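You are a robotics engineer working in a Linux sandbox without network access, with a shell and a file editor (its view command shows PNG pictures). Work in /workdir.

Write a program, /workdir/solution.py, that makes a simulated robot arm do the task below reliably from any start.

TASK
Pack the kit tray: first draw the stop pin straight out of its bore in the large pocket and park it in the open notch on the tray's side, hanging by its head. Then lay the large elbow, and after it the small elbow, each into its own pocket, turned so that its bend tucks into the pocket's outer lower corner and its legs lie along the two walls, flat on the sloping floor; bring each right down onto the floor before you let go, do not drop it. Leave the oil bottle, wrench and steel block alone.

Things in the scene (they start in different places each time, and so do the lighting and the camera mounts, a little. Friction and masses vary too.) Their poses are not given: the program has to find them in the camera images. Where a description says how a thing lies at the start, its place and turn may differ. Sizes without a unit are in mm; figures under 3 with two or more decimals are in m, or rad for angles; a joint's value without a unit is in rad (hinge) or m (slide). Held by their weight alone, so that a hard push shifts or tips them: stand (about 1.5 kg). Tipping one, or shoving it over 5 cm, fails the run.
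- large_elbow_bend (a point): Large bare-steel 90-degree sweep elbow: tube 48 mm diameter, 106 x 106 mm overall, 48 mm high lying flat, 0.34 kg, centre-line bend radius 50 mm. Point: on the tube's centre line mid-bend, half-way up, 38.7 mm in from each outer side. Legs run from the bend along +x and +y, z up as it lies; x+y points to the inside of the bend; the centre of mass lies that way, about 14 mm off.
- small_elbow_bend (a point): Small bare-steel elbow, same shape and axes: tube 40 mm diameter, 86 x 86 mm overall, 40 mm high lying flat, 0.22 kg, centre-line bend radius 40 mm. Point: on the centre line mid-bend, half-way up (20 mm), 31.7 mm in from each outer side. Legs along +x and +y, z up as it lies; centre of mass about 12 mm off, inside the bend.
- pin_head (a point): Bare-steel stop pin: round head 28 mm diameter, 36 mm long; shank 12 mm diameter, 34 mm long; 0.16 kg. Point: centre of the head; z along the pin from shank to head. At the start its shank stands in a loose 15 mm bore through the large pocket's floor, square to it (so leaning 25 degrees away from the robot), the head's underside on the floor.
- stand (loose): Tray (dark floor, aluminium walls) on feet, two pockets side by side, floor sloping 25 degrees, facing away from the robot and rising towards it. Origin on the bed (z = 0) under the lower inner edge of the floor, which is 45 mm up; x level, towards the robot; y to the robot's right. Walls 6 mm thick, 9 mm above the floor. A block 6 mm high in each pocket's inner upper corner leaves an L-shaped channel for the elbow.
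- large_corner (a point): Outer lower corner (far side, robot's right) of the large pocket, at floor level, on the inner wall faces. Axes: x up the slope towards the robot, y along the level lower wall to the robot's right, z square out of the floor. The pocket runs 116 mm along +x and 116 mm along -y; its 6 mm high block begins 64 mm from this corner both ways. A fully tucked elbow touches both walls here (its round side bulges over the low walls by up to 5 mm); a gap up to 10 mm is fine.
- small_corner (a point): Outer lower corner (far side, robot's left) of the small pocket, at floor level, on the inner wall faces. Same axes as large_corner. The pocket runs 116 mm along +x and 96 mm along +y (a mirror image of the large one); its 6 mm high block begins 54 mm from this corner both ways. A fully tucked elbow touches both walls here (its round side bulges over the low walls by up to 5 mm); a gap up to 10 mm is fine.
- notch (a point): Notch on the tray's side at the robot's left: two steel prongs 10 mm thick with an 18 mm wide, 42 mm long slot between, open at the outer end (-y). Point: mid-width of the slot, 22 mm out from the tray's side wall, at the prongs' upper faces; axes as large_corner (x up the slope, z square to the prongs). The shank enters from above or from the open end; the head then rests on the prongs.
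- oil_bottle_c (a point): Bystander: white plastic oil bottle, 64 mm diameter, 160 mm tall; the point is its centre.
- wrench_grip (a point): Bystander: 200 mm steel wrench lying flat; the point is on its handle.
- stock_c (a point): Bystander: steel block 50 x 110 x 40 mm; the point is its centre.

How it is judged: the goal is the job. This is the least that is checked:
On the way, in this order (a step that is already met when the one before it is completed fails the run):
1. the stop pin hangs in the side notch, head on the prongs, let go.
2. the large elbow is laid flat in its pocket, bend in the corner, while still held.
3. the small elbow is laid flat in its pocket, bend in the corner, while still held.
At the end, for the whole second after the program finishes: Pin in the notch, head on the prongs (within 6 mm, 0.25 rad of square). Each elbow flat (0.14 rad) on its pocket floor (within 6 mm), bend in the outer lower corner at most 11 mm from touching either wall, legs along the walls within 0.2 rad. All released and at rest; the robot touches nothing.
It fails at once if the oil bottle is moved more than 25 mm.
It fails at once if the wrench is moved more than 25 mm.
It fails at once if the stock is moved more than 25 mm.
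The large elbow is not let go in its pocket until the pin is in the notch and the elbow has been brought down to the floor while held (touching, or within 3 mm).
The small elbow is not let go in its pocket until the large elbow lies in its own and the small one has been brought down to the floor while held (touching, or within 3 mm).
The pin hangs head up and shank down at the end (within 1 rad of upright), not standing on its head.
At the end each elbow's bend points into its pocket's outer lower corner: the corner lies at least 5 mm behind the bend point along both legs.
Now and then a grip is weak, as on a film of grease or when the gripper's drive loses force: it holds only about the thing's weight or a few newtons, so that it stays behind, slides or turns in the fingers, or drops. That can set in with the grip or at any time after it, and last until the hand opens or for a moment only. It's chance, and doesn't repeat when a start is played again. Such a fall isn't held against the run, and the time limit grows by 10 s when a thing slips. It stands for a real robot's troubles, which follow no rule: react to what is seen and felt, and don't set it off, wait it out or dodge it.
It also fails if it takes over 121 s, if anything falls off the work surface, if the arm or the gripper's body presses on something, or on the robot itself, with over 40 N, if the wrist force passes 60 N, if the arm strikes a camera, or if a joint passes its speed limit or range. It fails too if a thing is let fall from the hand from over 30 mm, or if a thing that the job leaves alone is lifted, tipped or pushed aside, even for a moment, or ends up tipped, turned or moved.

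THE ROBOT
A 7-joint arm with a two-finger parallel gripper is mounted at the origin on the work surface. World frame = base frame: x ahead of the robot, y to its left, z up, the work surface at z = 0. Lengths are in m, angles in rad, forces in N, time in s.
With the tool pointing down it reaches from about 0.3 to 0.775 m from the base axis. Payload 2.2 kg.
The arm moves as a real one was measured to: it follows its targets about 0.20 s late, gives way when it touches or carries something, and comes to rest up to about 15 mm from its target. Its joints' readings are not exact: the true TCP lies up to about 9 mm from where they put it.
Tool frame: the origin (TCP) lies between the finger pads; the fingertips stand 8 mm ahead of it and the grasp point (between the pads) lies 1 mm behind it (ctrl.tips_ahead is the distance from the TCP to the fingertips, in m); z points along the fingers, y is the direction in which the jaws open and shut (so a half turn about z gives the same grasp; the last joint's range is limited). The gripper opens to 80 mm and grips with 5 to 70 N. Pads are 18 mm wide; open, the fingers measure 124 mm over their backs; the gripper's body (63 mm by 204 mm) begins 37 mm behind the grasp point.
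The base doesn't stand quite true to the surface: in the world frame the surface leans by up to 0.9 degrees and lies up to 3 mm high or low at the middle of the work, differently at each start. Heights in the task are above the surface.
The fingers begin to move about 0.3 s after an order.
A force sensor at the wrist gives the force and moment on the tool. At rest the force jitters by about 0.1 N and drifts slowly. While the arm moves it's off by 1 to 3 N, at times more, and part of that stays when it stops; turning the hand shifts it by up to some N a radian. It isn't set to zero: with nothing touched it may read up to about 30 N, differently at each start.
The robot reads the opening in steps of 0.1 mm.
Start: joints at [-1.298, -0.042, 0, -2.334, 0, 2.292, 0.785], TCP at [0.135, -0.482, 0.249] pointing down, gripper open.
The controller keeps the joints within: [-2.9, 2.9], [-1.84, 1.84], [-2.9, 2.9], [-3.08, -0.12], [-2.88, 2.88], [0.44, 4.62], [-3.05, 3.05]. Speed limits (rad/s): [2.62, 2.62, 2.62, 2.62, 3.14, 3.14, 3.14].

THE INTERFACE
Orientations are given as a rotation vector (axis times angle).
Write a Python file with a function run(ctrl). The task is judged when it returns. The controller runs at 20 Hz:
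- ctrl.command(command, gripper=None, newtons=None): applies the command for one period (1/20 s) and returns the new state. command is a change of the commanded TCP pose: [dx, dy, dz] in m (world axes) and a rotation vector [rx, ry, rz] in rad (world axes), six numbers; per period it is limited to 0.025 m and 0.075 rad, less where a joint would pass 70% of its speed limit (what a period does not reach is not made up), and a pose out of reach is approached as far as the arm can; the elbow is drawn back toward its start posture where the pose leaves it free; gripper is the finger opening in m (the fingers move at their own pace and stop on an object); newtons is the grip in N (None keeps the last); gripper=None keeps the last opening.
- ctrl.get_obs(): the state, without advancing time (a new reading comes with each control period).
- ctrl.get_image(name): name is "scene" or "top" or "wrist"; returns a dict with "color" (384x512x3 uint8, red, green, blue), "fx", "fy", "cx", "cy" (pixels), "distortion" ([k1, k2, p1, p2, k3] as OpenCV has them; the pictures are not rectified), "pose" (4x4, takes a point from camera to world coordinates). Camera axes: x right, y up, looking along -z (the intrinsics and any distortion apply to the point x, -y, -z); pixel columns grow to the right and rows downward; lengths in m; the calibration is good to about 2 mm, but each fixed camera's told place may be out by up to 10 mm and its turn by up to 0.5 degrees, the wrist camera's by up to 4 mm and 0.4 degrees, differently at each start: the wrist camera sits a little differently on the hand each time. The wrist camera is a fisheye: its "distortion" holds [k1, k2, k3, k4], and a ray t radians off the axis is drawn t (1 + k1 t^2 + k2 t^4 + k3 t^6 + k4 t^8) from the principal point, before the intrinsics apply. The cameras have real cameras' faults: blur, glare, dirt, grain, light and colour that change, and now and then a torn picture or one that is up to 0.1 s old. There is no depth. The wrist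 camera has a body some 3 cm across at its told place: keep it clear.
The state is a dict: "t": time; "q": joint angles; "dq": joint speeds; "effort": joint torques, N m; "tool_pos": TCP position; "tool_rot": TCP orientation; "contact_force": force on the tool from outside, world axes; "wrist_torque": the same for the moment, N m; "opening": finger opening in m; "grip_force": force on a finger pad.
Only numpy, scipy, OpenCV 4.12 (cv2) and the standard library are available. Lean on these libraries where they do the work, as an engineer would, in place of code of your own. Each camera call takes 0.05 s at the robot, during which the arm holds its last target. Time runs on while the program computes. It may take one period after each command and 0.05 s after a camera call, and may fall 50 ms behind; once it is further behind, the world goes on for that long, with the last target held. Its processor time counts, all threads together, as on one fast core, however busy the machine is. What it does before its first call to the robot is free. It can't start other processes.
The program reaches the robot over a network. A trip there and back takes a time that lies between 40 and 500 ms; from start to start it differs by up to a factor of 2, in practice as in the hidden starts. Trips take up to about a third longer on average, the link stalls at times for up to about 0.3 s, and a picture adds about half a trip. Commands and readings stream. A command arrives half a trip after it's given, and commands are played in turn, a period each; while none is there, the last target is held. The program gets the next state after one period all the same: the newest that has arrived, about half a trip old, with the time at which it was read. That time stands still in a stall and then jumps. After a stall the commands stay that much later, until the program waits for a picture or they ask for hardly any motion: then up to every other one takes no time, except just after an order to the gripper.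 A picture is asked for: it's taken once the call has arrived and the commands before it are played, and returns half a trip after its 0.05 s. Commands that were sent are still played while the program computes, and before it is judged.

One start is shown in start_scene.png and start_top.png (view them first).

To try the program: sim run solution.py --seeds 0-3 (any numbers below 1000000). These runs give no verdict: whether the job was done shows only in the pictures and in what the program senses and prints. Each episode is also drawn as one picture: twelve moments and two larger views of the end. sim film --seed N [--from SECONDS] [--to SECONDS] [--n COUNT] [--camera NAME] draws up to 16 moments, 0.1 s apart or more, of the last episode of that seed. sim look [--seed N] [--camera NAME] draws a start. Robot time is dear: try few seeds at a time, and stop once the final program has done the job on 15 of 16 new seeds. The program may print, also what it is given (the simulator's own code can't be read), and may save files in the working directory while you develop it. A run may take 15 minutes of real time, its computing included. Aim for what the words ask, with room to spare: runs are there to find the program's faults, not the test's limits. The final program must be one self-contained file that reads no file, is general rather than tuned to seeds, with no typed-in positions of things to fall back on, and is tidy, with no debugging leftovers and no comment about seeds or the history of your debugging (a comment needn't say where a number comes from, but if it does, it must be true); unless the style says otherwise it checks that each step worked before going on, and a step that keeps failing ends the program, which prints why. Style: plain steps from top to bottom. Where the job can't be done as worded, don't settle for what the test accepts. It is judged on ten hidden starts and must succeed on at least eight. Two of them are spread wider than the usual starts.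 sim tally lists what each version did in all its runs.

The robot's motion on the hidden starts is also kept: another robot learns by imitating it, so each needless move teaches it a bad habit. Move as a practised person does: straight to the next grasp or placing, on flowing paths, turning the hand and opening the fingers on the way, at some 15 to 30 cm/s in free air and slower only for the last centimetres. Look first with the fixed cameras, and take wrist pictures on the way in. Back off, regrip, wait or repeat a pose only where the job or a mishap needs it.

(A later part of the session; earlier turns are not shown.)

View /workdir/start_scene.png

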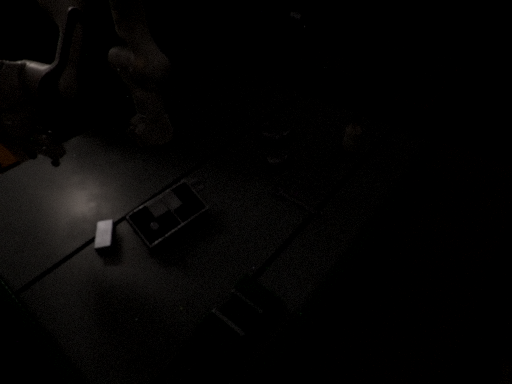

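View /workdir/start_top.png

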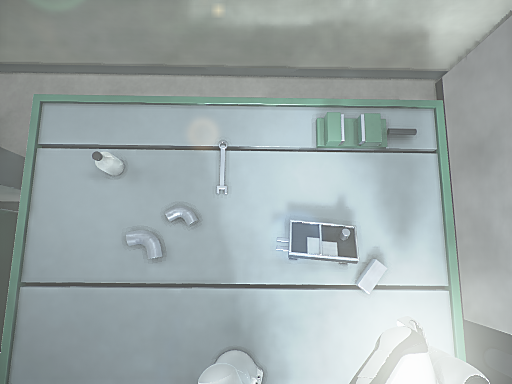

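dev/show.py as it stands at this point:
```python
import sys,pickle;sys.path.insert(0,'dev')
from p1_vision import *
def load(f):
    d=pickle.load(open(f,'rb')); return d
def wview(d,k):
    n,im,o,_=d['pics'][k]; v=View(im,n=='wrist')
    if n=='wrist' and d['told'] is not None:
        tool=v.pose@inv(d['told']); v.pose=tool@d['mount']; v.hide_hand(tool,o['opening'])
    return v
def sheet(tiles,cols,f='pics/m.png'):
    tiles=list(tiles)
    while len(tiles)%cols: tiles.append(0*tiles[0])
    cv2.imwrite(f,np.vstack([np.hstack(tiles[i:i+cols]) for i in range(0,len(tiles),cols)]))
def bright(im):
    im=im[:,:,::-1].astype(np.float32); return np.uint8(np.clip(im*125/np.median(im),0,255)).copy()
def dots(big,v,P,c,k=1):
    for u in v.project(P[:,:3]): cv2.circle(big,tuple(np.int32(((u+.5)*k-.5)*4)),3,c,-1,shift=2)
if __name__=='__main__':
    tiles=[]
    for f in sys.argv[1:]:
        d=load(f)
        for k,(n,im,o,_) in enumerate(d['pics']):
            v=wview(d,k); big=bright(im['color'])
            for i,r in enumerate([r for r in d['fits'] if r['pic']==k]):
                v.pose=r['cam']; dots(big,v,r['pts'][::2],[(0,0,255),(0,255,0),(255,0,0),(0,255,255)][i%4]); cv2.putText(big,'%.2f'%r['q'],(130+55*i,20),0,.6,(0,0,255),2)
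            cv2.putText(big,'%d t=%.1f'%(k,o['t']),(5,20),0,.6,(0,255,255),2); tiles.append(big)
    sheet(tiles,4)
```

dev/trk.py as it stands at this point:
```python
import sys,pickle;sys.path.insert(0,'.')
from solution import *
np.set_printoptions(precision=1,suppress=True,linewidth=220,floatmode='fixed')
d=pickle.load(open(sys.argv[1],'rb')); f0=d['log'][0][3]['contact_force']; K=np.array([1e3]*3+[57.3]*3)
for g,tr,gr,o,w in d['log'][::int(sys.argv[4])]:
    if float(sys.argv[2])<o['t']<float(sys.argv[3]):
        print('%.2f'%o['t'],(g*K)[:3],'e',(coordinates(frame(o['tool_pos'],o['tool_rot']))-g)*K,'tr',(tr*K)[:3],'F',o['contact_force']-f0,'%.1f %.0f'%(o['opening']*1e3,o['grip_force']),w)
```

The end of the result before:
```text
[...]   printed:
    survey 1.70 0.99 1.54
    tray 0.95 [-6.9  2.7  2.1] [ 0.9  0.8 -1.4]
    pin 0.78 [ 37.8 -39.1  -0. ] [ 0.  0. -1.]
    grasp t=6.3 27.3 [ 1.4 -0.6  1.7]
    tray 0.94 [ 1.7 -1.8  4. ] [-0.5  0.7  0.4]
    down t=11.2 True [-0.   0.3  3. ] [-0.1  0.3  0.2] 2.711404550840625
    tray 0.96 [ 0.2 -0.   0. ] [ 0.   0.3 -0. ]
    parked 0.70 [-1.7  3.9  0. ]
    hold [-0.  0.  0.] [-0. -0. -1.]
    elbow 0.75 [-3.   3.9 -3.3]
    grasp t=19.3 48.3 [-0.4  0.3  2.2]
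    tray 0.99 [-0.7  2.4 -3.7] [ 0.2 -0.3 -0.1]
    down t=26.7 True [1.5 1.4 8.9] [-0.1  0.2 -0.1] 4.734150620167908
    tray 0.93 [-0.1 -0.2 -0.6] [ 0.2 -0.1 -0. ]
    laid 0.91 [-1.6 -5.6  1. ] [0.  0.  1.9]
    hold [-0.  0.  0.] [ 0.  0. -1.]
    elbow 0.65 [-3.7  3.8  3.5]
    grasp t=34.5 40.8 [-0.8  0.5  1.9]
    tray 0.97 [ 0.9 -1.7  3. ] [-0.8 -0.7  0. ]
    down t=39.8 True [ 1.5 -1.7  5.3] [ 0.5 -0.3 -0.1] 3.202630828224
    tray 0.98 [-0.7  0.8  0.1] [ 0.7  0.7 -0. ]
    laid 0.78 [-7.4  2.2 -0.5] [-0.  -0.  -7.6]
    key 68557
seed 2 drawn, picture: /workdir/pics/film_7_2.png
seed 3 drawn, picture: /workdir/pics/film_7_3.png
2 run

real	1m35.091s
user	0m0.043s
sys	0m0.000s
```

```bash
cd /workdir; python3 dev/show.py data/rb_23058.pkl; cp pics/m.png pics/m2.png; python3 dev/show.py data/rb_68557.pkl;  python3 dev/trk.py data/rb_23058.pkl 36 43 2
```

View /workdir/pics/m2.png

View /workdir/pics/m.png

```text
36.03 [657.7 -86.8 163.8] e [-4.2 89.2  3.6 -1.7 -6.9  7.6] tr [0.5 0.3 0.2] F [-0.0  0.8 -0.8] 40.0 45 move<lay_elbow
36.13 [657.6 -96.3 150.3] e [-4.2 74.8 25.7 -1.4 -5.8  6.4] tr [0.5 0.3 0.2] F [-0.7  2.0 -2.6] 40.0 45 move<lay_elbow
36.23 [ 657.6 -100.0  137.9] e [-3.7 54.5 41.3 -1.0 -4.3  4.7] tr [0.4 0.2 0.2] F [ 0.5  1.1 -1.0] 40.0 45 move<lay_elbow
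36.33 [ 657.6 -101.1  130.0] e [-3.3 33.5 46.3 -0.5 -2.8  3.0] tr [0.4 0.2 0.2] F [-0.2 -0.1 -0.3] 40.0 45 move<lay_elbow
36.43 [ 657.6 -101.3  125.2] e [-3.1 16.1 42.0  0.0 -1.6  1.5] tr [0.3 0.2 0.1] F [-0.2 -2.1 -2.6] 40.0 45 move<lay_elbow
36.53 [ 657.6 -101.4  122.3] e [-3.0  4.7 31.1  0.4 -0.7  0.6] tr [0.3 0.2 0.1] F [ 1.3 -0.8 -0.8] 40.0 45 move<lay_elbow
36.63 [ 657.6 -101.4  121.3] e [-4.0 -0.3 18.0  0.6  0.0  0.2] tr [0.3 0.2 0.1] F [ 0.1 -0.8 -2.7] 40.0 45 move<lay_elbow
36.73 [ 657.6 -101.4  121.3] e [-3.8 -1.0  6.9  0.6  0.4  0.2] tr [0.6 0.3 0.0] F [-0.2  0.6 -2.5] 40.0 45 wait<look
37.15 [ 658.3 -101.4  120.3] e [-2.0  0.0 -1.3  0.4  0.2 -0.1] tr [0.8 0.3 0.1] F [ 0.6  0.2 -2.4] 40.0 45 move<touch_down
37.25 [ 661.3 -101.2  114.9] e [-4.6  0.0  4.5  0.2 -0.0 -0.1] tr [1.0 0.3 0.2] F [ 0.2  0.3 -2.2] 40.0 45 move<touch_down
37.35 [ 663.7 -100.7  104.3] e [-6.8 -0.5 15.2 -0.1 -0.3  0.0] tr [1.1 0.3 0.3] F [ 0.1  0.6 -1.9] 40.0 45 move<touch_down
37.45 [ 662.7 -100.0   94.4] e [-5.4 -0.8 25.1 -0.2 -0.4  0.1] tr [1.2 0.3 0.3] F [-0.6  0.1 -2.1] 40.0 45 move<touch_down
37.55 [661.0 -99.6  88.6] e [-1.4  0.1 30.0 -0.2 -0.6  0.1] tr [1.3 0.2 0.3] F [-0.6  0.2 -1.4] 40.0 45 move<touch_down
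37.65 [659.7 -99.4  85.3] e [ 2.9  1.4 29.4 -0.0 -0.7  0.1] tr [1.3 0.1 0.3] F [ 1.1  0.4 -0.7] 40.0 45 move<touch_down
37.75 [659.1 -99.3  84.0] e [ 3.4  2.4 22.6  0.2 -0.4  0.2] tr [ 1.2 -0.2  0.2] F [ 1.1  0.7 -2.7] 40.0 45 move<touch_down
37.85 [658.4 -99.1  82.3] e [ 2.8  2.7 14.3  0.4 -0.0  0.2] tr [ 1.3 -0.5  0.2] F [ 1.1  0.1 -1.5] 40.0 45 move<touch_down
37.95 [657.7 -99.0  80.7] e [2.5 2.4 7.5 0.5 0.1 0.1] tr [ 1.5 -0.8  0.1] F [-0.5  0.2 -1.1] 40.0 45 move<touch_down
38.05 [656.9 -98.9  79.0] e [2.4 1.8 3.9 0.4 0.2 0.1] tr [ 1.5 -1.0  0.1] F [ 0.2 -0.0 -2.2] 40.0 45 move<touch_down
38.15 [656.2 -98.8  77.4] e [2.6 0.9 3.3 0.2 0.3 0.2] tr [ 1.4 -1.2  0.1] F [ 0.4  0.3 -2.4] 40.0 45 move<touch_down
38.25 [655.4 -98.6  75.8] e [ 3.1  0.1  4.1 -0.1  0.2  0.3] tr [ 1.3 -1.2  0.2] F [-0.5 -0.0 -1.7] 40.0 45 move<touch_down
38.35 [654.7 -98.5  74.1] e [ 3.7 -0.3  4.8 -0.2  0.2  0.4] tr [ 1.2 -1.3  0.2] F [ 0.1  0.2 -1.6] 40.0 45 move<touch_down
38.45 [654.2 -98.4  73.0] e [ 3.8 -0.2  4.5 -0.3  0.2  0.4] tr [ 1.1 -1.3  0.3] F [ 0.3 -0.1 -2.2] 40.0 45 move<touch_down
38.55 [654.2 -98.4  73.0] e [ 3.3  0.2  2.7 -0.1  0.1  0.3] tr [ 1.1 -1.3  0.3] F [ 0.0  0.5 -2.3] 40.0 45 wait<touch_down
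38.65 [654.2 -98.4  73.0] e [2.7 0.6 0.7 0.1 0.1 0.2] tr [ 1.1 -1.3  0.3] F [ 0.2  0.7 -2.3] 40.0 45 wait<touch_down
38.75 [654.2 -98.4  73.0] e [ 2.0  0.8 -0.8  0.3  0.1  0.1] tr [ 1.1 -1.3  0.3] F [-0.2  0.4 -0.8] 40.0 46 wait<touch_down
38.85 [654.2 -98.4  73.0] e [ 2.0  0.8 -0.6  0.4 -0.0  0.0] tr [ 1.1 -1.3  0.3] F [ 0.1  0.3 -1.6] 40.0 46 wait<touch_down
38.95 [654.2 -98.4  73.0] e [ 1.9  0.8 -0.6  0.4 -0.0 -0.0] tr [ 1.1 -1.3  0.3] F [ 0.5  0.2 -1.3] 40.0 46 wait<touch_down
39.05 [654.2 -98.4  73.0] e [ 1.9  0.7 -0.6  0.3 -0.0  0.1] tr [ 1.1 -1.3  0.3] F [ 0.5  0.5 -1.3] 40.0 46 wait<touch_down
39.15 [654.2 -98.4  73.0] e [ 1.8  0.7 -0.6  0.1  0.0  0.2] tr [ 1.1 -1.3  0.3] F [ 0.5  1.0 -1.6] 40.0 46 wait<touch_down
39.25 [654.2 -98.4  73.0] e [ 1.8  0.6 -0.7 -0.1  0.0  0.3] tr [ 1.1 -1.3  0.3] F [ 0.2  0.7 -1.3] 40.0 46 wait<touch_down
39.35 [654.2 -98.4  73.0] e [ 1.7  0.7 -0.7 -0.2  0.1  0.3] tr [ 1.1 -1.3  0.3] F [ 0.4  0.4 -1.5] 40.0 46 wait<touch_down
39.45 [654.2 -98.4  73.0] e [ 1.7  0.8 -0.7 -0.2  0.1  0.3] tr [ 1.1 -1.3  0.3] F [ 0.5  0.1 -1.4] 40.0 46 wait<touch_down
39.55 [653.5 -98.3  71.4] e [ 2.5  0.6  0.9 -0.1  0.1  0.2] tr [ 1.0 -1.3  0.3] F [ 0.5  0.1 -1.6] 40.0 46 move<touch_down
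39.65 [652.7 -98.2  69.8] e [3.2 0.5 2.6 0.0 0.0 0.2] tr [ 0.9 -1.4  0.4] F [ 0.5 -0.0 -1.2] 40.0 46 move<touch_down
39.75 [652.0 -98.1  68.1] e [4.0 0.3 4.2 0.2 0.0 0.1] tr [ 0.7 -1.5  0.4] F [ 0.7  0.1 -1.4] 40.0 46 move<touch_down
39.85 [651.3 -97.9  66.5] e [ 4.7  0.2  5.7  0.3 -0.0  0.1] tr [ 0.6 -1.5  0.5] F [ 0.7  0.2 -0.7] 40.0 46 move<touch_down
39.95 [650.5 -97.8  64.9] e [ 5.3  0.1  7.3  0.3 -0.1  0.1] tr [ 0.4 -1.6  0.5] F [0.9 0.3 0.0] 40.0 47 move<touch_down
40.05 [649.8 -97.7  63.2] e [ 6.0 -0.1  8.8  0.2 -0.3  0.1] tr [ 0.3 -1.6  0.6] F [1.0 0.1 0.7] 40.0 47 move<touch_down
40.15 [649.0 -97.6  61.6] e [ 6.6 -0.2 10.3  0.1 -0.4  0.1] tr [ 0.2 -1.7  0.7] F [1.9 0.1 1.3] 40.0 48 move<touch_down
40.25 [648.5 -97.5  60.3] e [ 7.1 -0.3 11.5 -0.0 -0.5  0.1] tr [ 0.1 -1.7  0.7] F [2.6 0.3 2.1] 40.0 48 move<touch_down
40.35 [648.5 -97.5  60.3] e [ 7.0 -0.3 11.4 -0.1 -0.6  0.1] tr [ 0.1 -1.7  0.7] F [2.8 0.1 2.9] 40.0 49 wait<touch_down
40.45 [648.5 -97.5  60.3] e [ 6.9 -0.3 11.2 -0.2 -0.7  0.1] tr [ 0.1 -1.7  0.7] F [3.2 0.3 3.8] 40.0 49 wait<touch_down
40.55 [650.5 -97.5  63.7] e [ 4.8 -0.2  7.7 -0.2 -0.7  0.1] tr [ 0.1 -1.7  0.7] F [3.0 0.2 4.5] 40.0 49 ease_off<open_to
40.65 [654.3 -97.7  69.8] e [ 1.0 -0.0  1.4 -0.2 -0.8  0.1] tr [ 0.1 -1.7  0.7] F [2.8 0.1 4.8] 40.0 50 ease_off<open_to
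40.75 [654.3 -97.7  69.8] e [ 1.0  0.0  1.4 -0.1 -0.8  0.1] tr [ 0.1 -1.7  0.7] F [2.7 0.0 5.0] 40.0 50 wait<open_to
40.85 [654.3 -97.7  69.8] e [ 1.1  0.0  1.5 -0.1 -0.8  0.1] tr [ 0.1 -1.7  0.7] F [ 2.4 -0.1  4.1] 40.0 49 wait<open_to
40.95 [654.3 -97.7  69.8] e [ 1.3  0.1  1.9 -0.1 -0.7  0.0] tr [ 0.1 -1.7  0.7] F [ 1.8 -0.2  1.5] 40.0 48 wait<open_to
41.05 [654.3 -97.7  69.8] e [ 1.3  0.1  2.5 -0.1 -0.6  0.0] tr [ 0.1 -1.7  0.7] F [-0.2 -1.4  4.6] 43.9 7 wait<open_to
41.15 [655.6 -98.0  73.3] e [-2.4 -1.4  0.2 -0.2  0.1  0.0] tr [ 0.1 -1.7  0.7] F [-2.3 -0.2  4.0] 50.6 3 move<lay_elbow
41.25 [658.0 -98.6  81.7] e [-5.3 -1.2 -8.0 -0.1  0.2 -0.0] tr [ 0.3 -1.6  0.6] F [-1.9 -0.7  4.1] 51.8 3 move<lay_elbow
41.35 [660.3 -99.2  95.2] e [ -7.6  -0.6 -21.5  -0.1   0.2  -0.0] tr [ 0.5 -1.4  0.5] F [-1.9 -0.7  3.5] 52.0 2 move<lay_elbow
41.45 [660.9 -99.5 112.5] e [ -8.3  -0.3 -38.4  -0.1   0.3  -0.0] tr [ 0.7 -1.3  0.5] F [-1.7 -0.9  0.7] 52.0 2 move<lay_elbow
41.55 [660.1 -99.4 126.5] e [ -7.0  -0.1 -51.2  -0.0   0.3  -0.0] tr [ 1.0 -1.1  0.4] F [-0.2 -1.3 -0.8] 52.0 0 move<lay_elbow
41.65 [659.0 -99.3 135.4] e [ -3.5   0.6 -55.2   0.0   0.2   0.1] tr [ 1.2 -1.1  0.4] F [ 0.4  0.0 -1.1] 52.0 0 move<lay_elbow
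41.75 [658.3 -99.1 140.7] e [ -0.2   0.9 -50.7   0.1   0.1   0.2] tr [ 1.3 -1.1  0.3] F [ 0.1  1.0 -1.5] 52.0 0 move<lay_elbow
41.85 [657.8 -99.0 143.8] e [  0.8   0.9 -39.9   0.1   0.1   0.2] tr [ 1.4 -1.1  0.3] F [-0.8  0.5 -2.0] 52.0 0 move<lay_elbow
41.95 [657.5 -99.0 145.3] e [  1.2   0.9 -25.7   0.1   0.0   0.1] tr [ 1.6 -1.2  0.3] F [0.7 0.5 0.1] 52.0 0 move<lay_elbow
42.05 [657.5 -99.0 145.3] e [  1.4   0.9 -12.5   0.1  -0.1   0.1] tr [ 1.7 -1.3  0.3] F [-0.4  0.6  0.6] 52.0 0 wait<look
```

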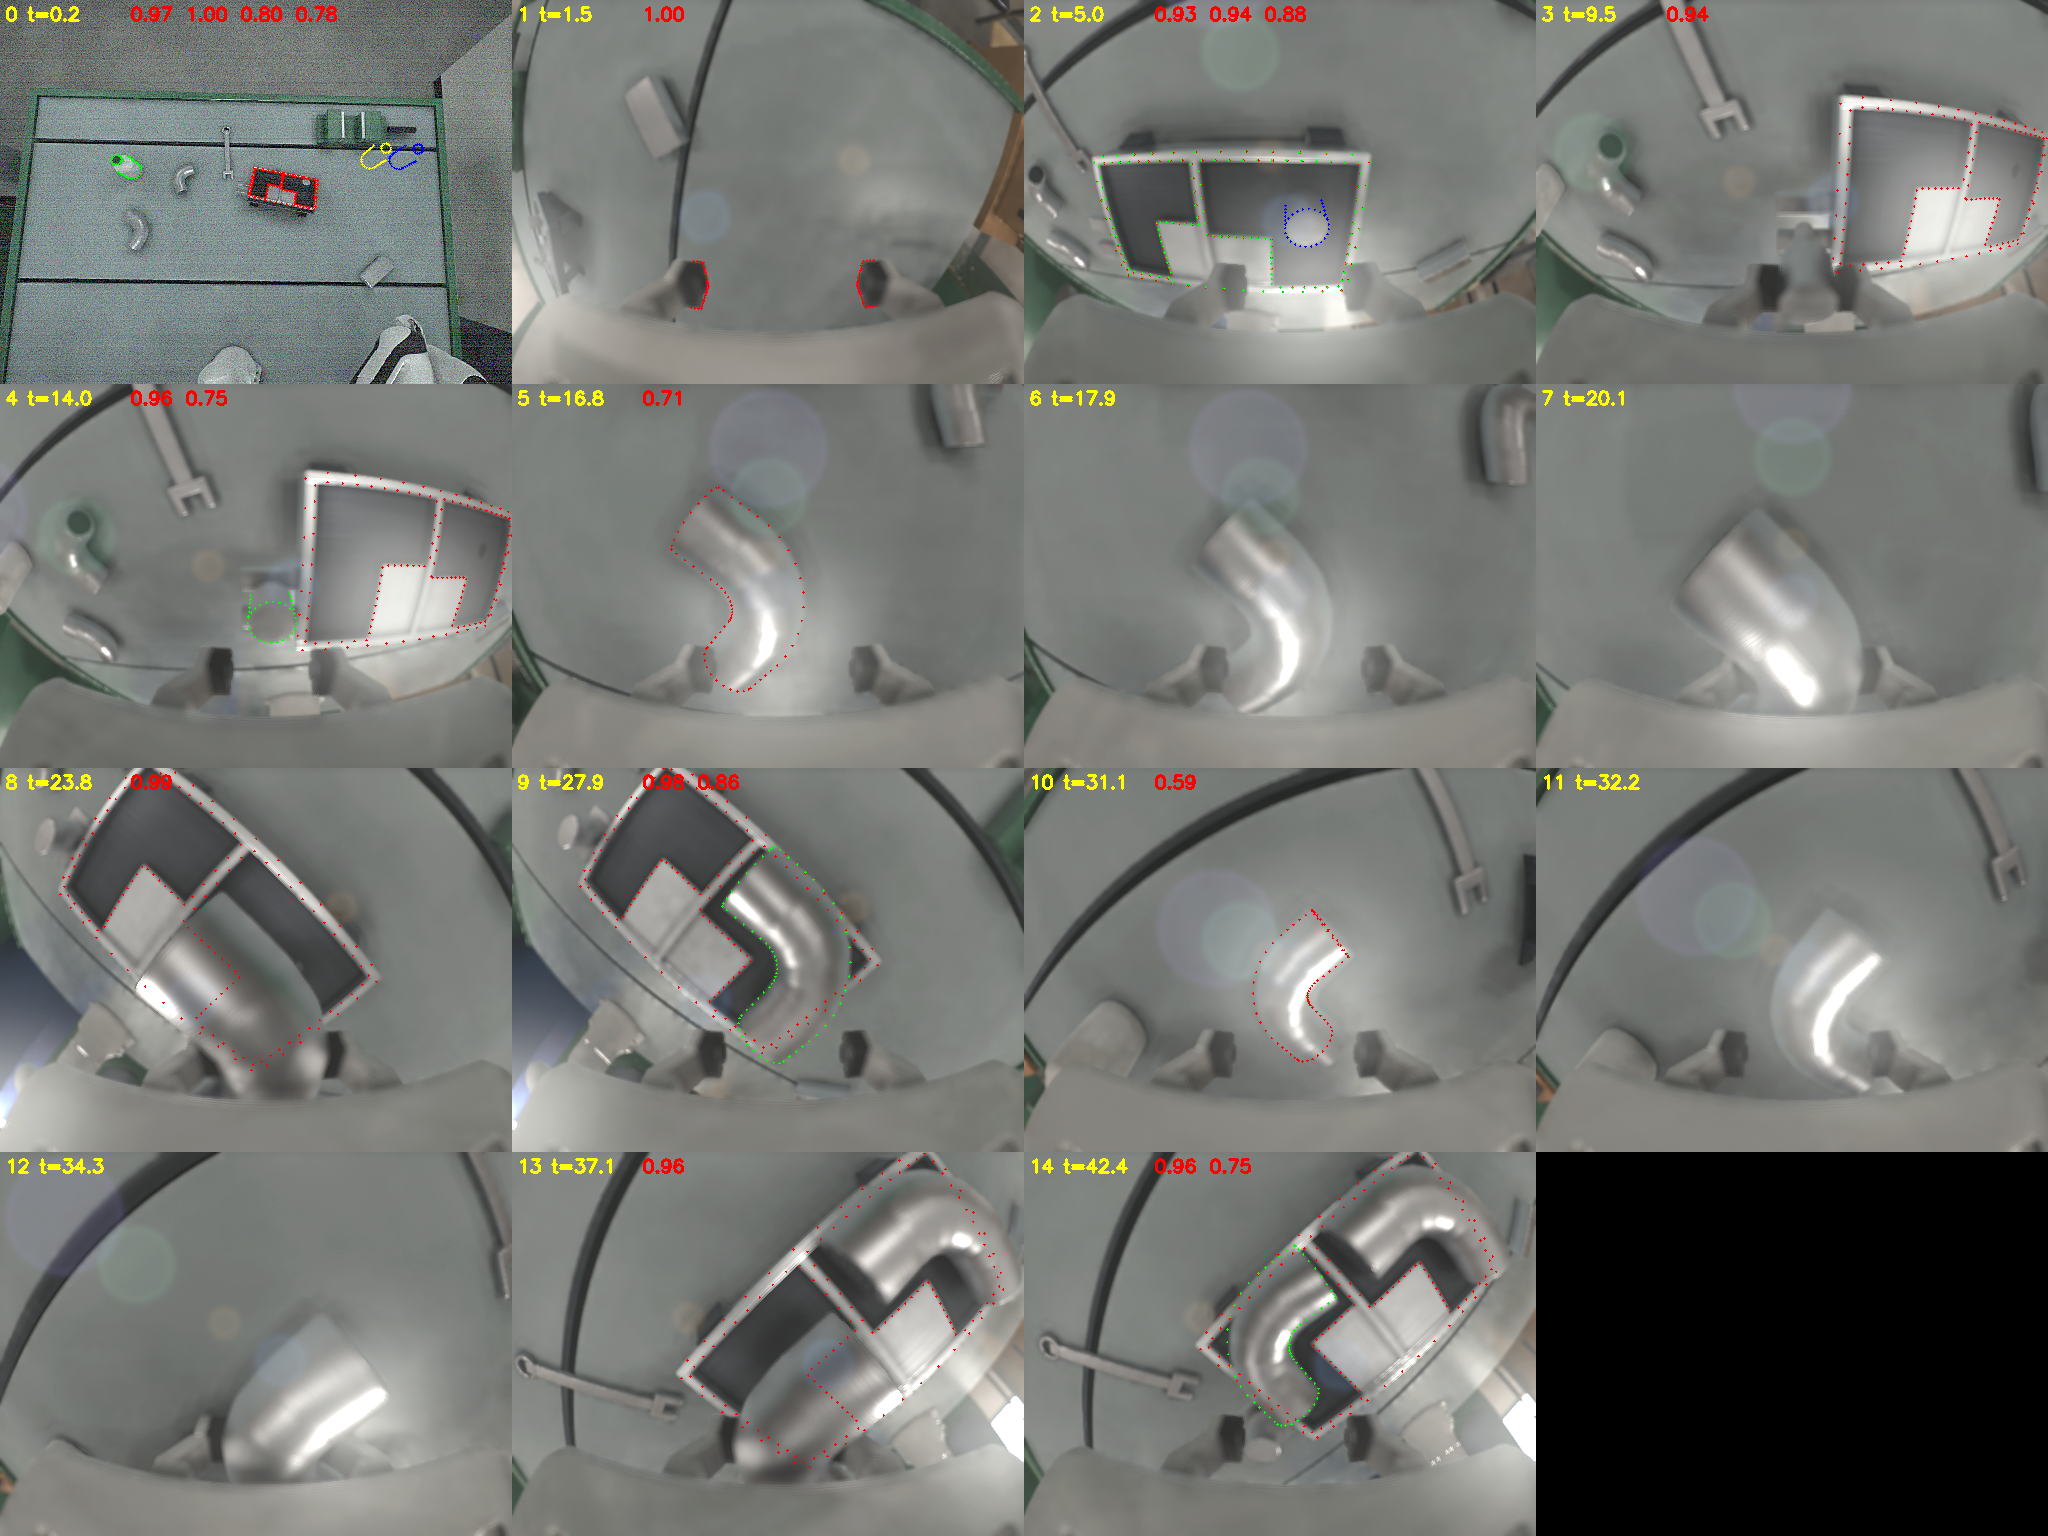

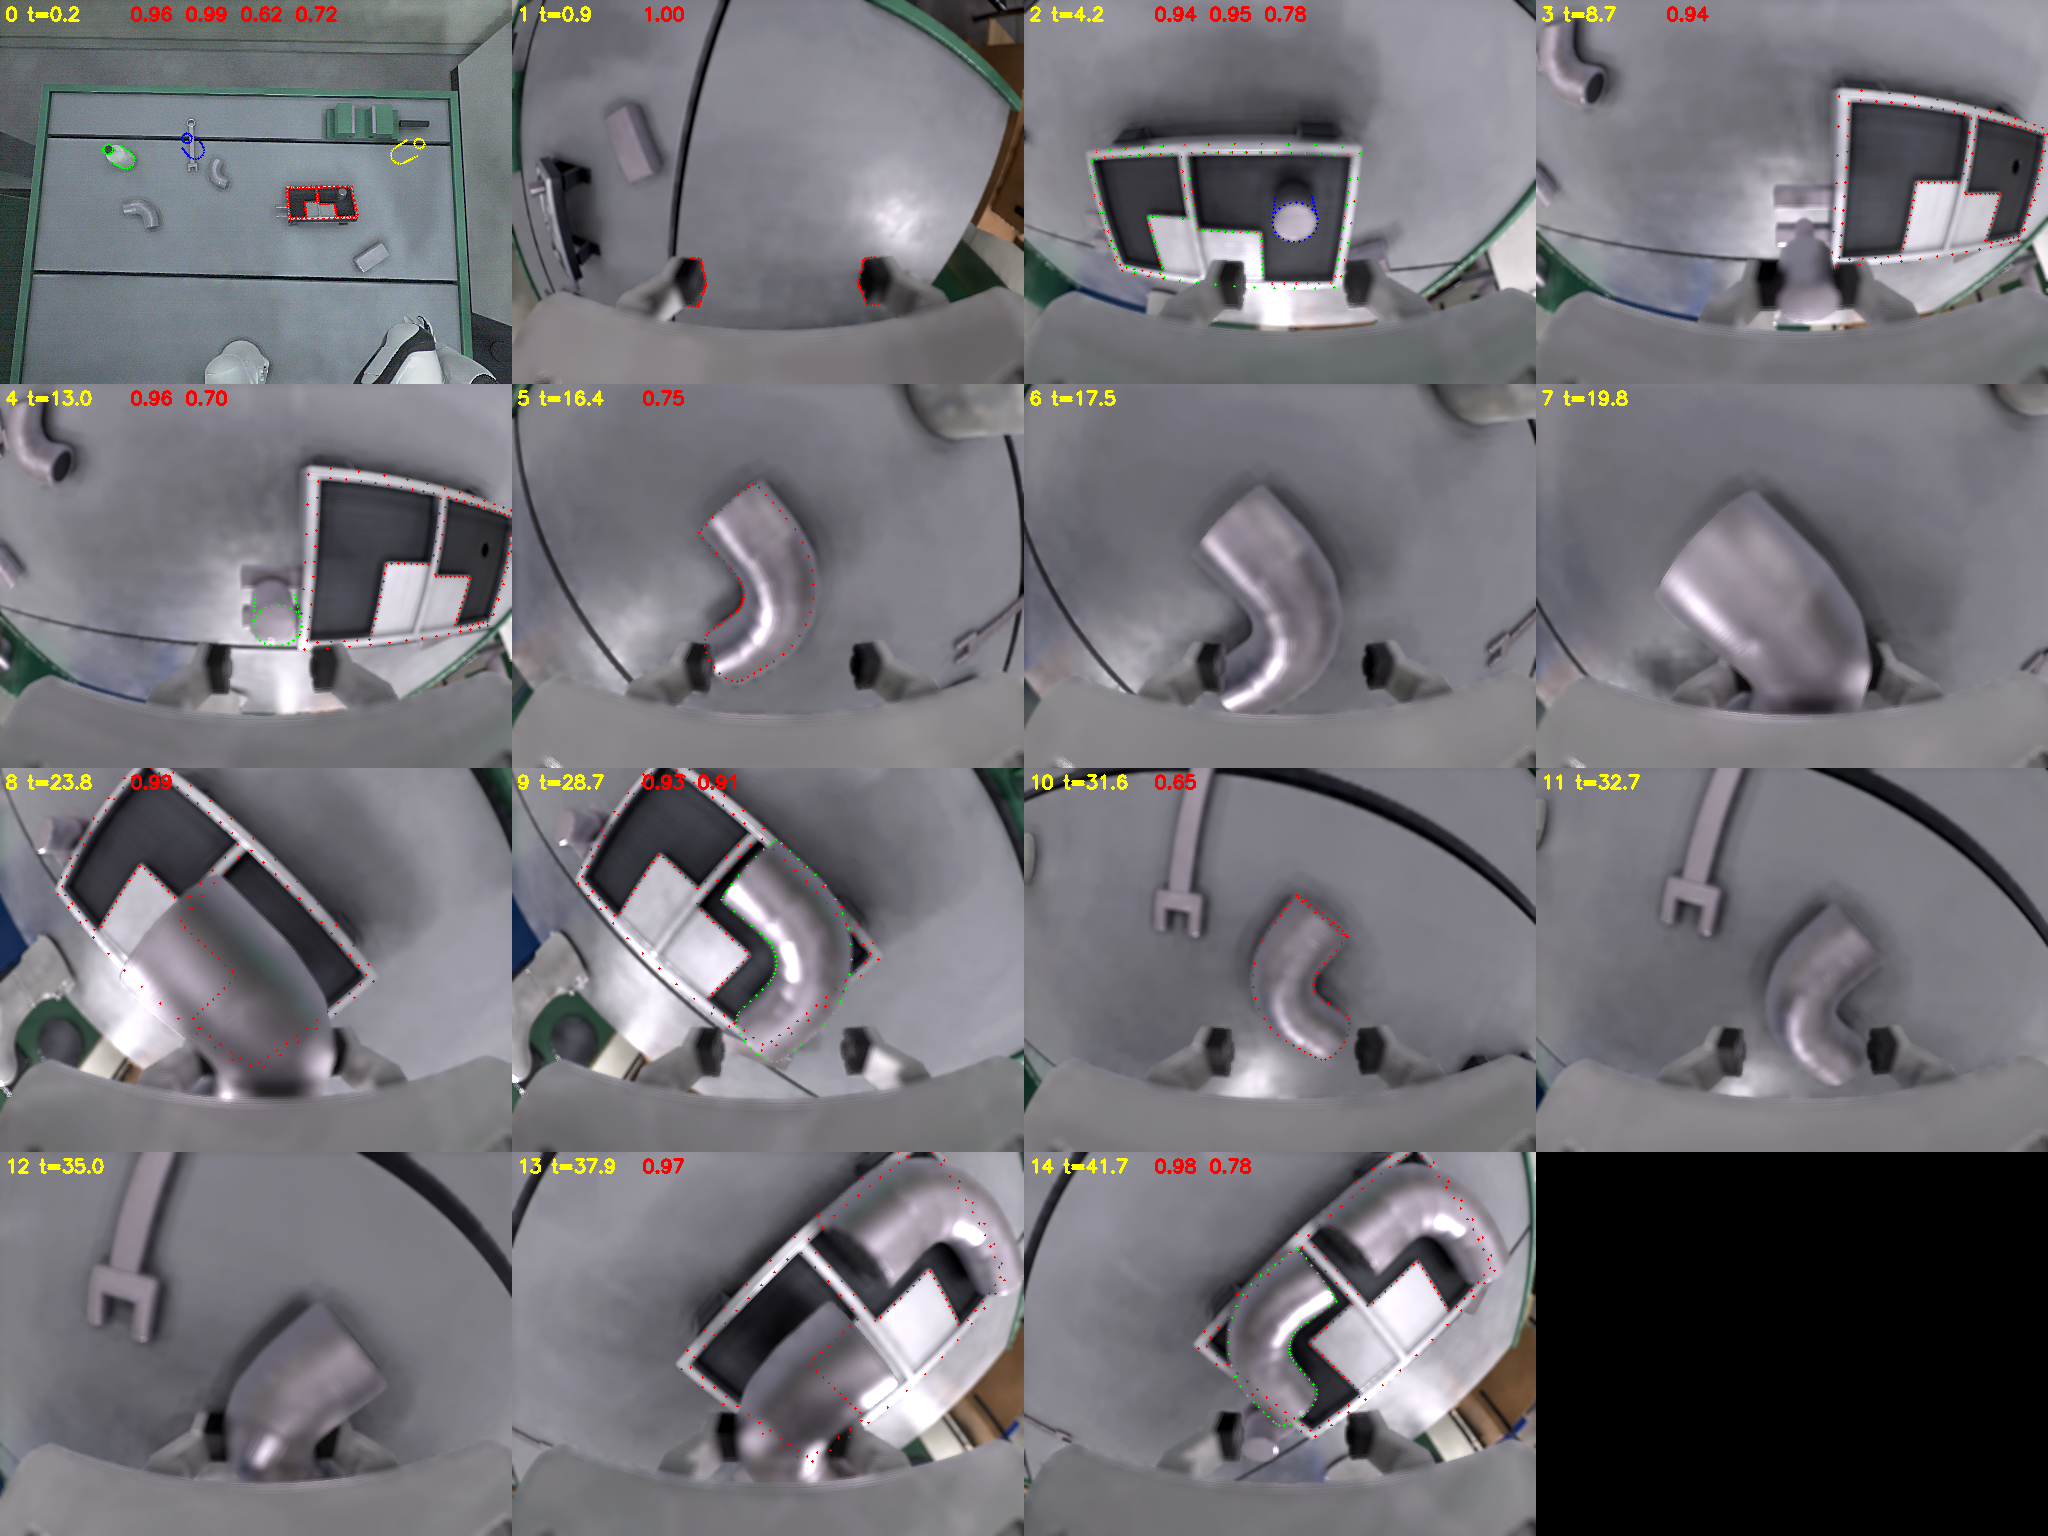

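```bash
cd /workdir; time sim run dev/try.py --seeds 4-9 | grep -v '^    hold \[-*0\. *-*0\. *-*0\.\]'
```

```text
seed 4: ran (43.74 s, 0.55 s of it while the program computed)
  peaks (forces smoothed over 0.04 s; joint_speed as a share of its limit): {'wrist_N': 4.42, 'joint_speed': 0.36}
  printed:
    survey 1.53 0.97 1.49
    tray 0.92 [-12.5   7.9  12.6] [ 1.5  0.1 -0.9]
    pin 0.82 [ 37.5 -39.5   0. ] [ 0.  0. -1.]
    grasp t=6.6 27.3 [ 0.4 -0.7  2.1]
    tray 0.92 [ 1.5 -1.8  4.1] [-0.3  0.3  0.5]
    down t=12.0 True [-0.3  0.8  3.3] [-0.1  0.3  0.1] 3.144055782157222
    tray 0.93 [ 0.1 -0.1  0.3] [-0.1  0.2  0.1]
    parked 0.78 [-5.1  2.7  0. ]
    elbow 0.88 [-2.4  7.9  3.6]
    grasp t=19.5 48.7 [0.4 0.1 2.5]
    tray 1.00 [-0.9  2.7 -3.9] [ 0.3 -0.1 -0.2]
    down t=25.2 True [2.2 0.8 0.7] [-0.1  0.2 -0.1] 3.8493642165317747
    tray 0.97 [-0.  -0.1 -0.4] [ 0.3 -0.3  0.1]
    laid 0.92 [-2.5 -4.5  1.4] [ 0.  -0.   0.7]
    elbow 0.93 [-6.1  9.2  0.8]
    grasp t=34.4 40.8 [-1.  -0.2  2.1]
    tray 0.93 [ 1.9 -2.1  2.5] [-0.5 -0.2 -0.1]
    down t=40.1 True [-1.   2.1  2.8] [-0.1 -0.1 -0.2] 3.0636856409051503
    tray 0.94 [-0.4  0.1  0.9] [-0.6 -0.3  0. ]
    laid 0.80 [-2.9 -2.9  1.5] [ 0.   0.  -0.4]
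    key 80771
seed 5: ran (52.88 s, 0.6 s of it while the program computed)
  peaks (forces smoothed over 0.04 s; joint_speed as a share of its limit): {'wrist_N': 19.49, 'joint_speed': 0.3}
  printed:
    survey 1.55 0.97 1.21
    tray 0.96 [-10.    9.7   3.4] [ 0.9  0.2 -0.3]
    pin 0.83 [ 37.9 -39.6   0. ] [ 0.  0. -1.]
    grasp t=6.4 27.3 [ 1.4 -0.4  2.1]
    tray 0.98 [ 2.2 -2.1  4.4] [-0.6  0.6 -0.1]
    down t=11.4 True [0.4 0.8 2.8] [-0.3  0.3 -0. ] 2.694770529889136
    tray 0.98 [ 0.3 -0.1  0.1] [-0.1  0.2 -0. ]
    parked 0.81 [-2.6  2.1  0. ]
    elbow 0.60 [-9.9  4.1 -8.2]
    grasp t=19.7 47.2 [ 0.9  1.  -4.4]
    tray 0.97 [-1.7  2.7 -4.1] [0.1 0.1 0.2]
    down t=27.7 True [ 1.1  0.5 15.4] [ 0.1  0.2 -0.1] 6.76864453896858
    tray 0.97 [-1.7  2.   0.7] [1.2 0.1 1.9]
    laid 0.72 [ 5.  -8.1  4.7] [ 0.  -0.   6.4]
    elbow 0.83 [-2.9  7.2  7. ]
    grasp t=36.0 40.5 [-0.4 -0.4  2.1]
    37.5833 the small elbow slipped from the fingers
    again 1.3139523267745972 [ 0. -0. -0.]
    elbow 0.90 [1.2 2.1 5.3]
    grasp t=44.2 40.6 [0.  0.2 2. ]
    tray 0.93 [ 1.1 -2.1  2.2] [-0.1 -1.2  0.3]
    down t=49.4 True [ 2.  -1.2  2.8] [-0.   0.1 -0. ] 4.542490489172062
    tray 0.95 [-0.4  0.6  0.6] [ 0.2  0.5 -0.5]
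    laid 0.81 [-6.3  0.8 -1.4] [ 0.   0.  -6.2]
    key 65773
seed 6: ran (43.18 s, 0.55 s of it while the program computed)
  peaks (forces smoothed over 0.04 s; joint_speed as a share of its limit): {'wrist_N': 10.59, 'joint_speed': 0.29}
  printed:
    survey 1.54 1.00 1.18
    tray 0.94 [-6.9  4.   8.3] [ 0.9 -0.3 -0.9]
    pin 0.84 [ 38.1 -39.2  -0. ] [ 0.  0. -1.]
    grasp t=5.9 27.3 [ 1.4 -0.7  2.8]
    tray 0.87 [ 2.5 -1.8  3.5] [-0.1  0.5  0.3]
    down t=10.7 True [-0.   0.5  2.9] [-0.3  0.3  0.1] 2.7235364725233495
    tray 0.87 [ 0.1 -0.   0. ] [-0.1  0.3  0.1]
    parked 0.87 [-3.2  1.   0. ]
    elbow 0.71 [-3.  -1.6 -6.1]
    grasp t=19.0 47.4 [-1.3 -0.   2.1]
    tray 0.94 [-1.   2.3 -3.4] [ 0.2 -0.  -0.3]
    down t=26.7 True [ 0.4  2.  13.8] [-0.3 -0.2 -0.1] 4.284725853679106
    tray 0.93 [-0.2  0.3 -0.1] [ 0.3 -0.3 -0.1]
    laid 0.91 [-1.  -6.2  1.1] [-0.  -0.   2.4]
    elbow 0.81 [1.4 7.6 2.7]
    grasp t=34.7 40.5 [-0.6  0.4  2.5]
    tray 0.97 [ 0.5 -2.3  2.8] [-0.6 -0.7  0.2]
    down t=40.0 True [ 1.2 -2.3  4.8] [ 0.3 -0.2 -0.1] 2.7324340707202075
    tray 0.95 [-0.4  0.8 -0. ] [ 0.3  0.5 -0.2]
    laid 0.86 [-5.8 -0.1 -0.2] [-0.  -0.  -4.8]
    key 20770
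seed 7: ran (46.34 s, 0.53 s of it while the program computed)
  peaks (forces smoothed over 0.04 s; joint_speed as a share of its limit): {'wrist_N': 4.77, 'joint_speed': 0.43}
  printed:
    survey 1.48 1.00 1.28
    tray 0.92 [-7.2  6.2  5.3] [ 0.6  0.7 -0.9]
    pin 0.80 [ 37.7 -39.    0. ] [ 0.  0. -1.]
    grasp t=7.1 27.3 [ 0.7 -0.5  2.2]
    tray 0.93 [ 1.5 -1.6  4.6] [-0.2  0.4  0.5]
    down t=12.4 True [-0.3  0.8  3.1] [-0.   0.3  0.1] 2.631420307356018
    tray 0.92 [ 0.1  0.  -0. ] [-0.1  0.  -0. ]
    parked 0.71 [-2.6  1.9  0. ]
    elbow 0.72 [-3.9  2.7  5.3]
    grasp t=20.4 49.1 [-0.5  0.6  1.8]
    tray 0.94 [-0.9  2.  -4.8] [ 0.1  0.3 -0.2]
    down t=26.5 True [3.2 1.  4. ] [-0.2  0.3 -0.1] 2.9456832412530787
    tray 0.93 [-0.   0.1 -0. ] [ 0.5 -0.4  0.2]
    laid 0.84 [ 1.4 -8.1 -0.1] [0.  0.  5.2]
    elbow 0.69 [2.1 9.  7.1]
    grasp t=36.1 40.9 [0.7 0.6 2.1]
    tray 0.89 [ 0.5 -1.8  3.2] [0.5 2.8 0.1]
    down t=42.5 True [ 2.  -0.4  2.7] [ 0.1  0.1 -0.3] 3.9763387199831826
    tray 0.89 [-0.2  0.3  0.4] [-1.2 -1.6 -0.1]
    laid 0.76 [-8.4  0.3  1.2] [-0.  -0.  -3.6]
    key 54916
seed 8: ran (40.88 s, 0.47 s of it while the program computed)
  peaks (forces smoothed over 0.04 s; joint_speed as a share of its limit): {'wrist_N': 5.32, 'joint_speed': 0.36}
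  printed:
    survey 1.45 0.96 1.51
    tray 0.91 [-6.6  2.7  4.7] [ 1.4  0.4 -1.4]
    pin 0.76 [ 37.6 -39.2  -0. ] [ 0.  0. -1.]
    grasp t=6.5 27.3 [ 1.2 -1.   2.4]
    tray 0.92 [ 2.3 -1.7  5.2] [-0.2  0.1  0.6]
    down t=11.3 True [0.3 0.4 3.6] [-0.2  0.3  0.2] 2.6592915263398673
    tray 0.94 [0.3 0.1 0.1] [ 0.   0.1 -0.1]
    parked 0.77 [-2.1  4.3 -0. ]
    elbow 0.57 [-5.4  9.1 10.5]
    grasp t=18.6 50.6 [ 0.5 -0.3  1.5]
    tray 0.98 [-2.1  1.9 -4.5] [ 0.1  0.1 -0.1]
    down t=24.0 True [ 3.   0.5 -5.4] [ 0.1  0.1 -0.1] 3.2232280270842946
    tray 0.96 [-0.1 -0.  -0.2] [ 0.3 -0.4  0.1]
    laid 0.73 [ 4.7 -7.9  4.3] [ 0.  -0.   5.1]
    elbow 0.82 [-4.9  3.4  1.5]
    grasp t=32.3 40.5 [-0.3  0.7  2.5]
    tray 0.88 [ 1.7 -2.1  3.1] [0.4 1.6 0.1]
    down t=37.4 True [ 1.8 -0.8  3.2] [ 0.2 -0.1 -0.2] 4.034295021971743
    tray 0.93 [-0.2  0.6  0.2] [-0.6 -1.3 -0.1]
    laid 0.80 [-8.1  1.8  1.1] [-0.   0.  -5.8]
    key 64198
seed 9: ran (42.63 s, 0.39 s of it while the program computed)
  peaks (forces smoothed over 0.04 s; joint_speed as a share of its limit): {'wrist_N': 5.33, 'joint_speed': 0.35}
  printed:
    survey 1.53 0.98 1.13
    tray 0.90 [ 3.2 10.6  0.2] [ 1.5  0.3 -0.7]
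    pin 0.88 [ 37.8 -39.4   0. ] [ 0.  0. -1.]
    grasp t=7.0 27.3 [ 0.1 -0.7  3. ]
    tray 0.95 [ 1.2 -2.   5.2] [-0.5  0.4  0. ]
    down t=11.8 True [1.2 0.5 0.4] [-0.2  0.4  0.2] 2.833873561987026
    tray 0.95 [ 0.2 -0.1  0.1] [-0.   0.2 -0. ]
    parked 0.76 [-3.1  2.1  0. ]
    elbow 0.82 [-5.7  0.3  0.3]
    grasp t=19.6 48.2 [-0.7  0.3  2.3]
    tray 0.95 [-0.8  2.6 -3.9] [ 0.  -0.1  0.3]
    down t=25.8 True [3.1 1.2 4.4] [-0.   0.2 -0.2] 3.0012882109097294
    tray 0.96 [-0.  -0.2 -0.2] [ 0.5 -0.6 -0.1]
    laid 0.91 [-1.3 -5.6 -0. ] [0.  0.  2.2]
    elbow 0.84 [-4.3  4.8  1.3]
    grasp t=33.9 41.0 [0.5 0.2 3. ]
    tray 0.92 [ 1.1 -1.5  2.2] [-0.4 -0.1  0.1]
    down t=39.0 True [ 0.7 -1.4  4.6] [ 0.2 -0.1 -0.1] 2.283728863711726
    tray 0.97 [-0.6  0.6  0.7] [ 0.5  0.1 -0.1]
    laid 0.75 [-9.5  0.9  0.9] [ 0.  -0.  -4.1]
    key 13354
seed 4 drawn, picture: /workdir/pics/film_13_4.png
seed 5 drawn, picture: /workdir/pics/film_13_5.png
seed 6 drawn, picture: /workdir/pics/film_13_6.png
seed 7 drawn, picture: /workdir/pics/film_13_7.png
seed 8 drawn, picture: /workdir/pics/film_13_8.png
seed 9 drawn, picture: /workdir/pics/film_13_9.png
6 run

real	2m50.514s
user	0m0.039s
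sys	0m0.005s
```

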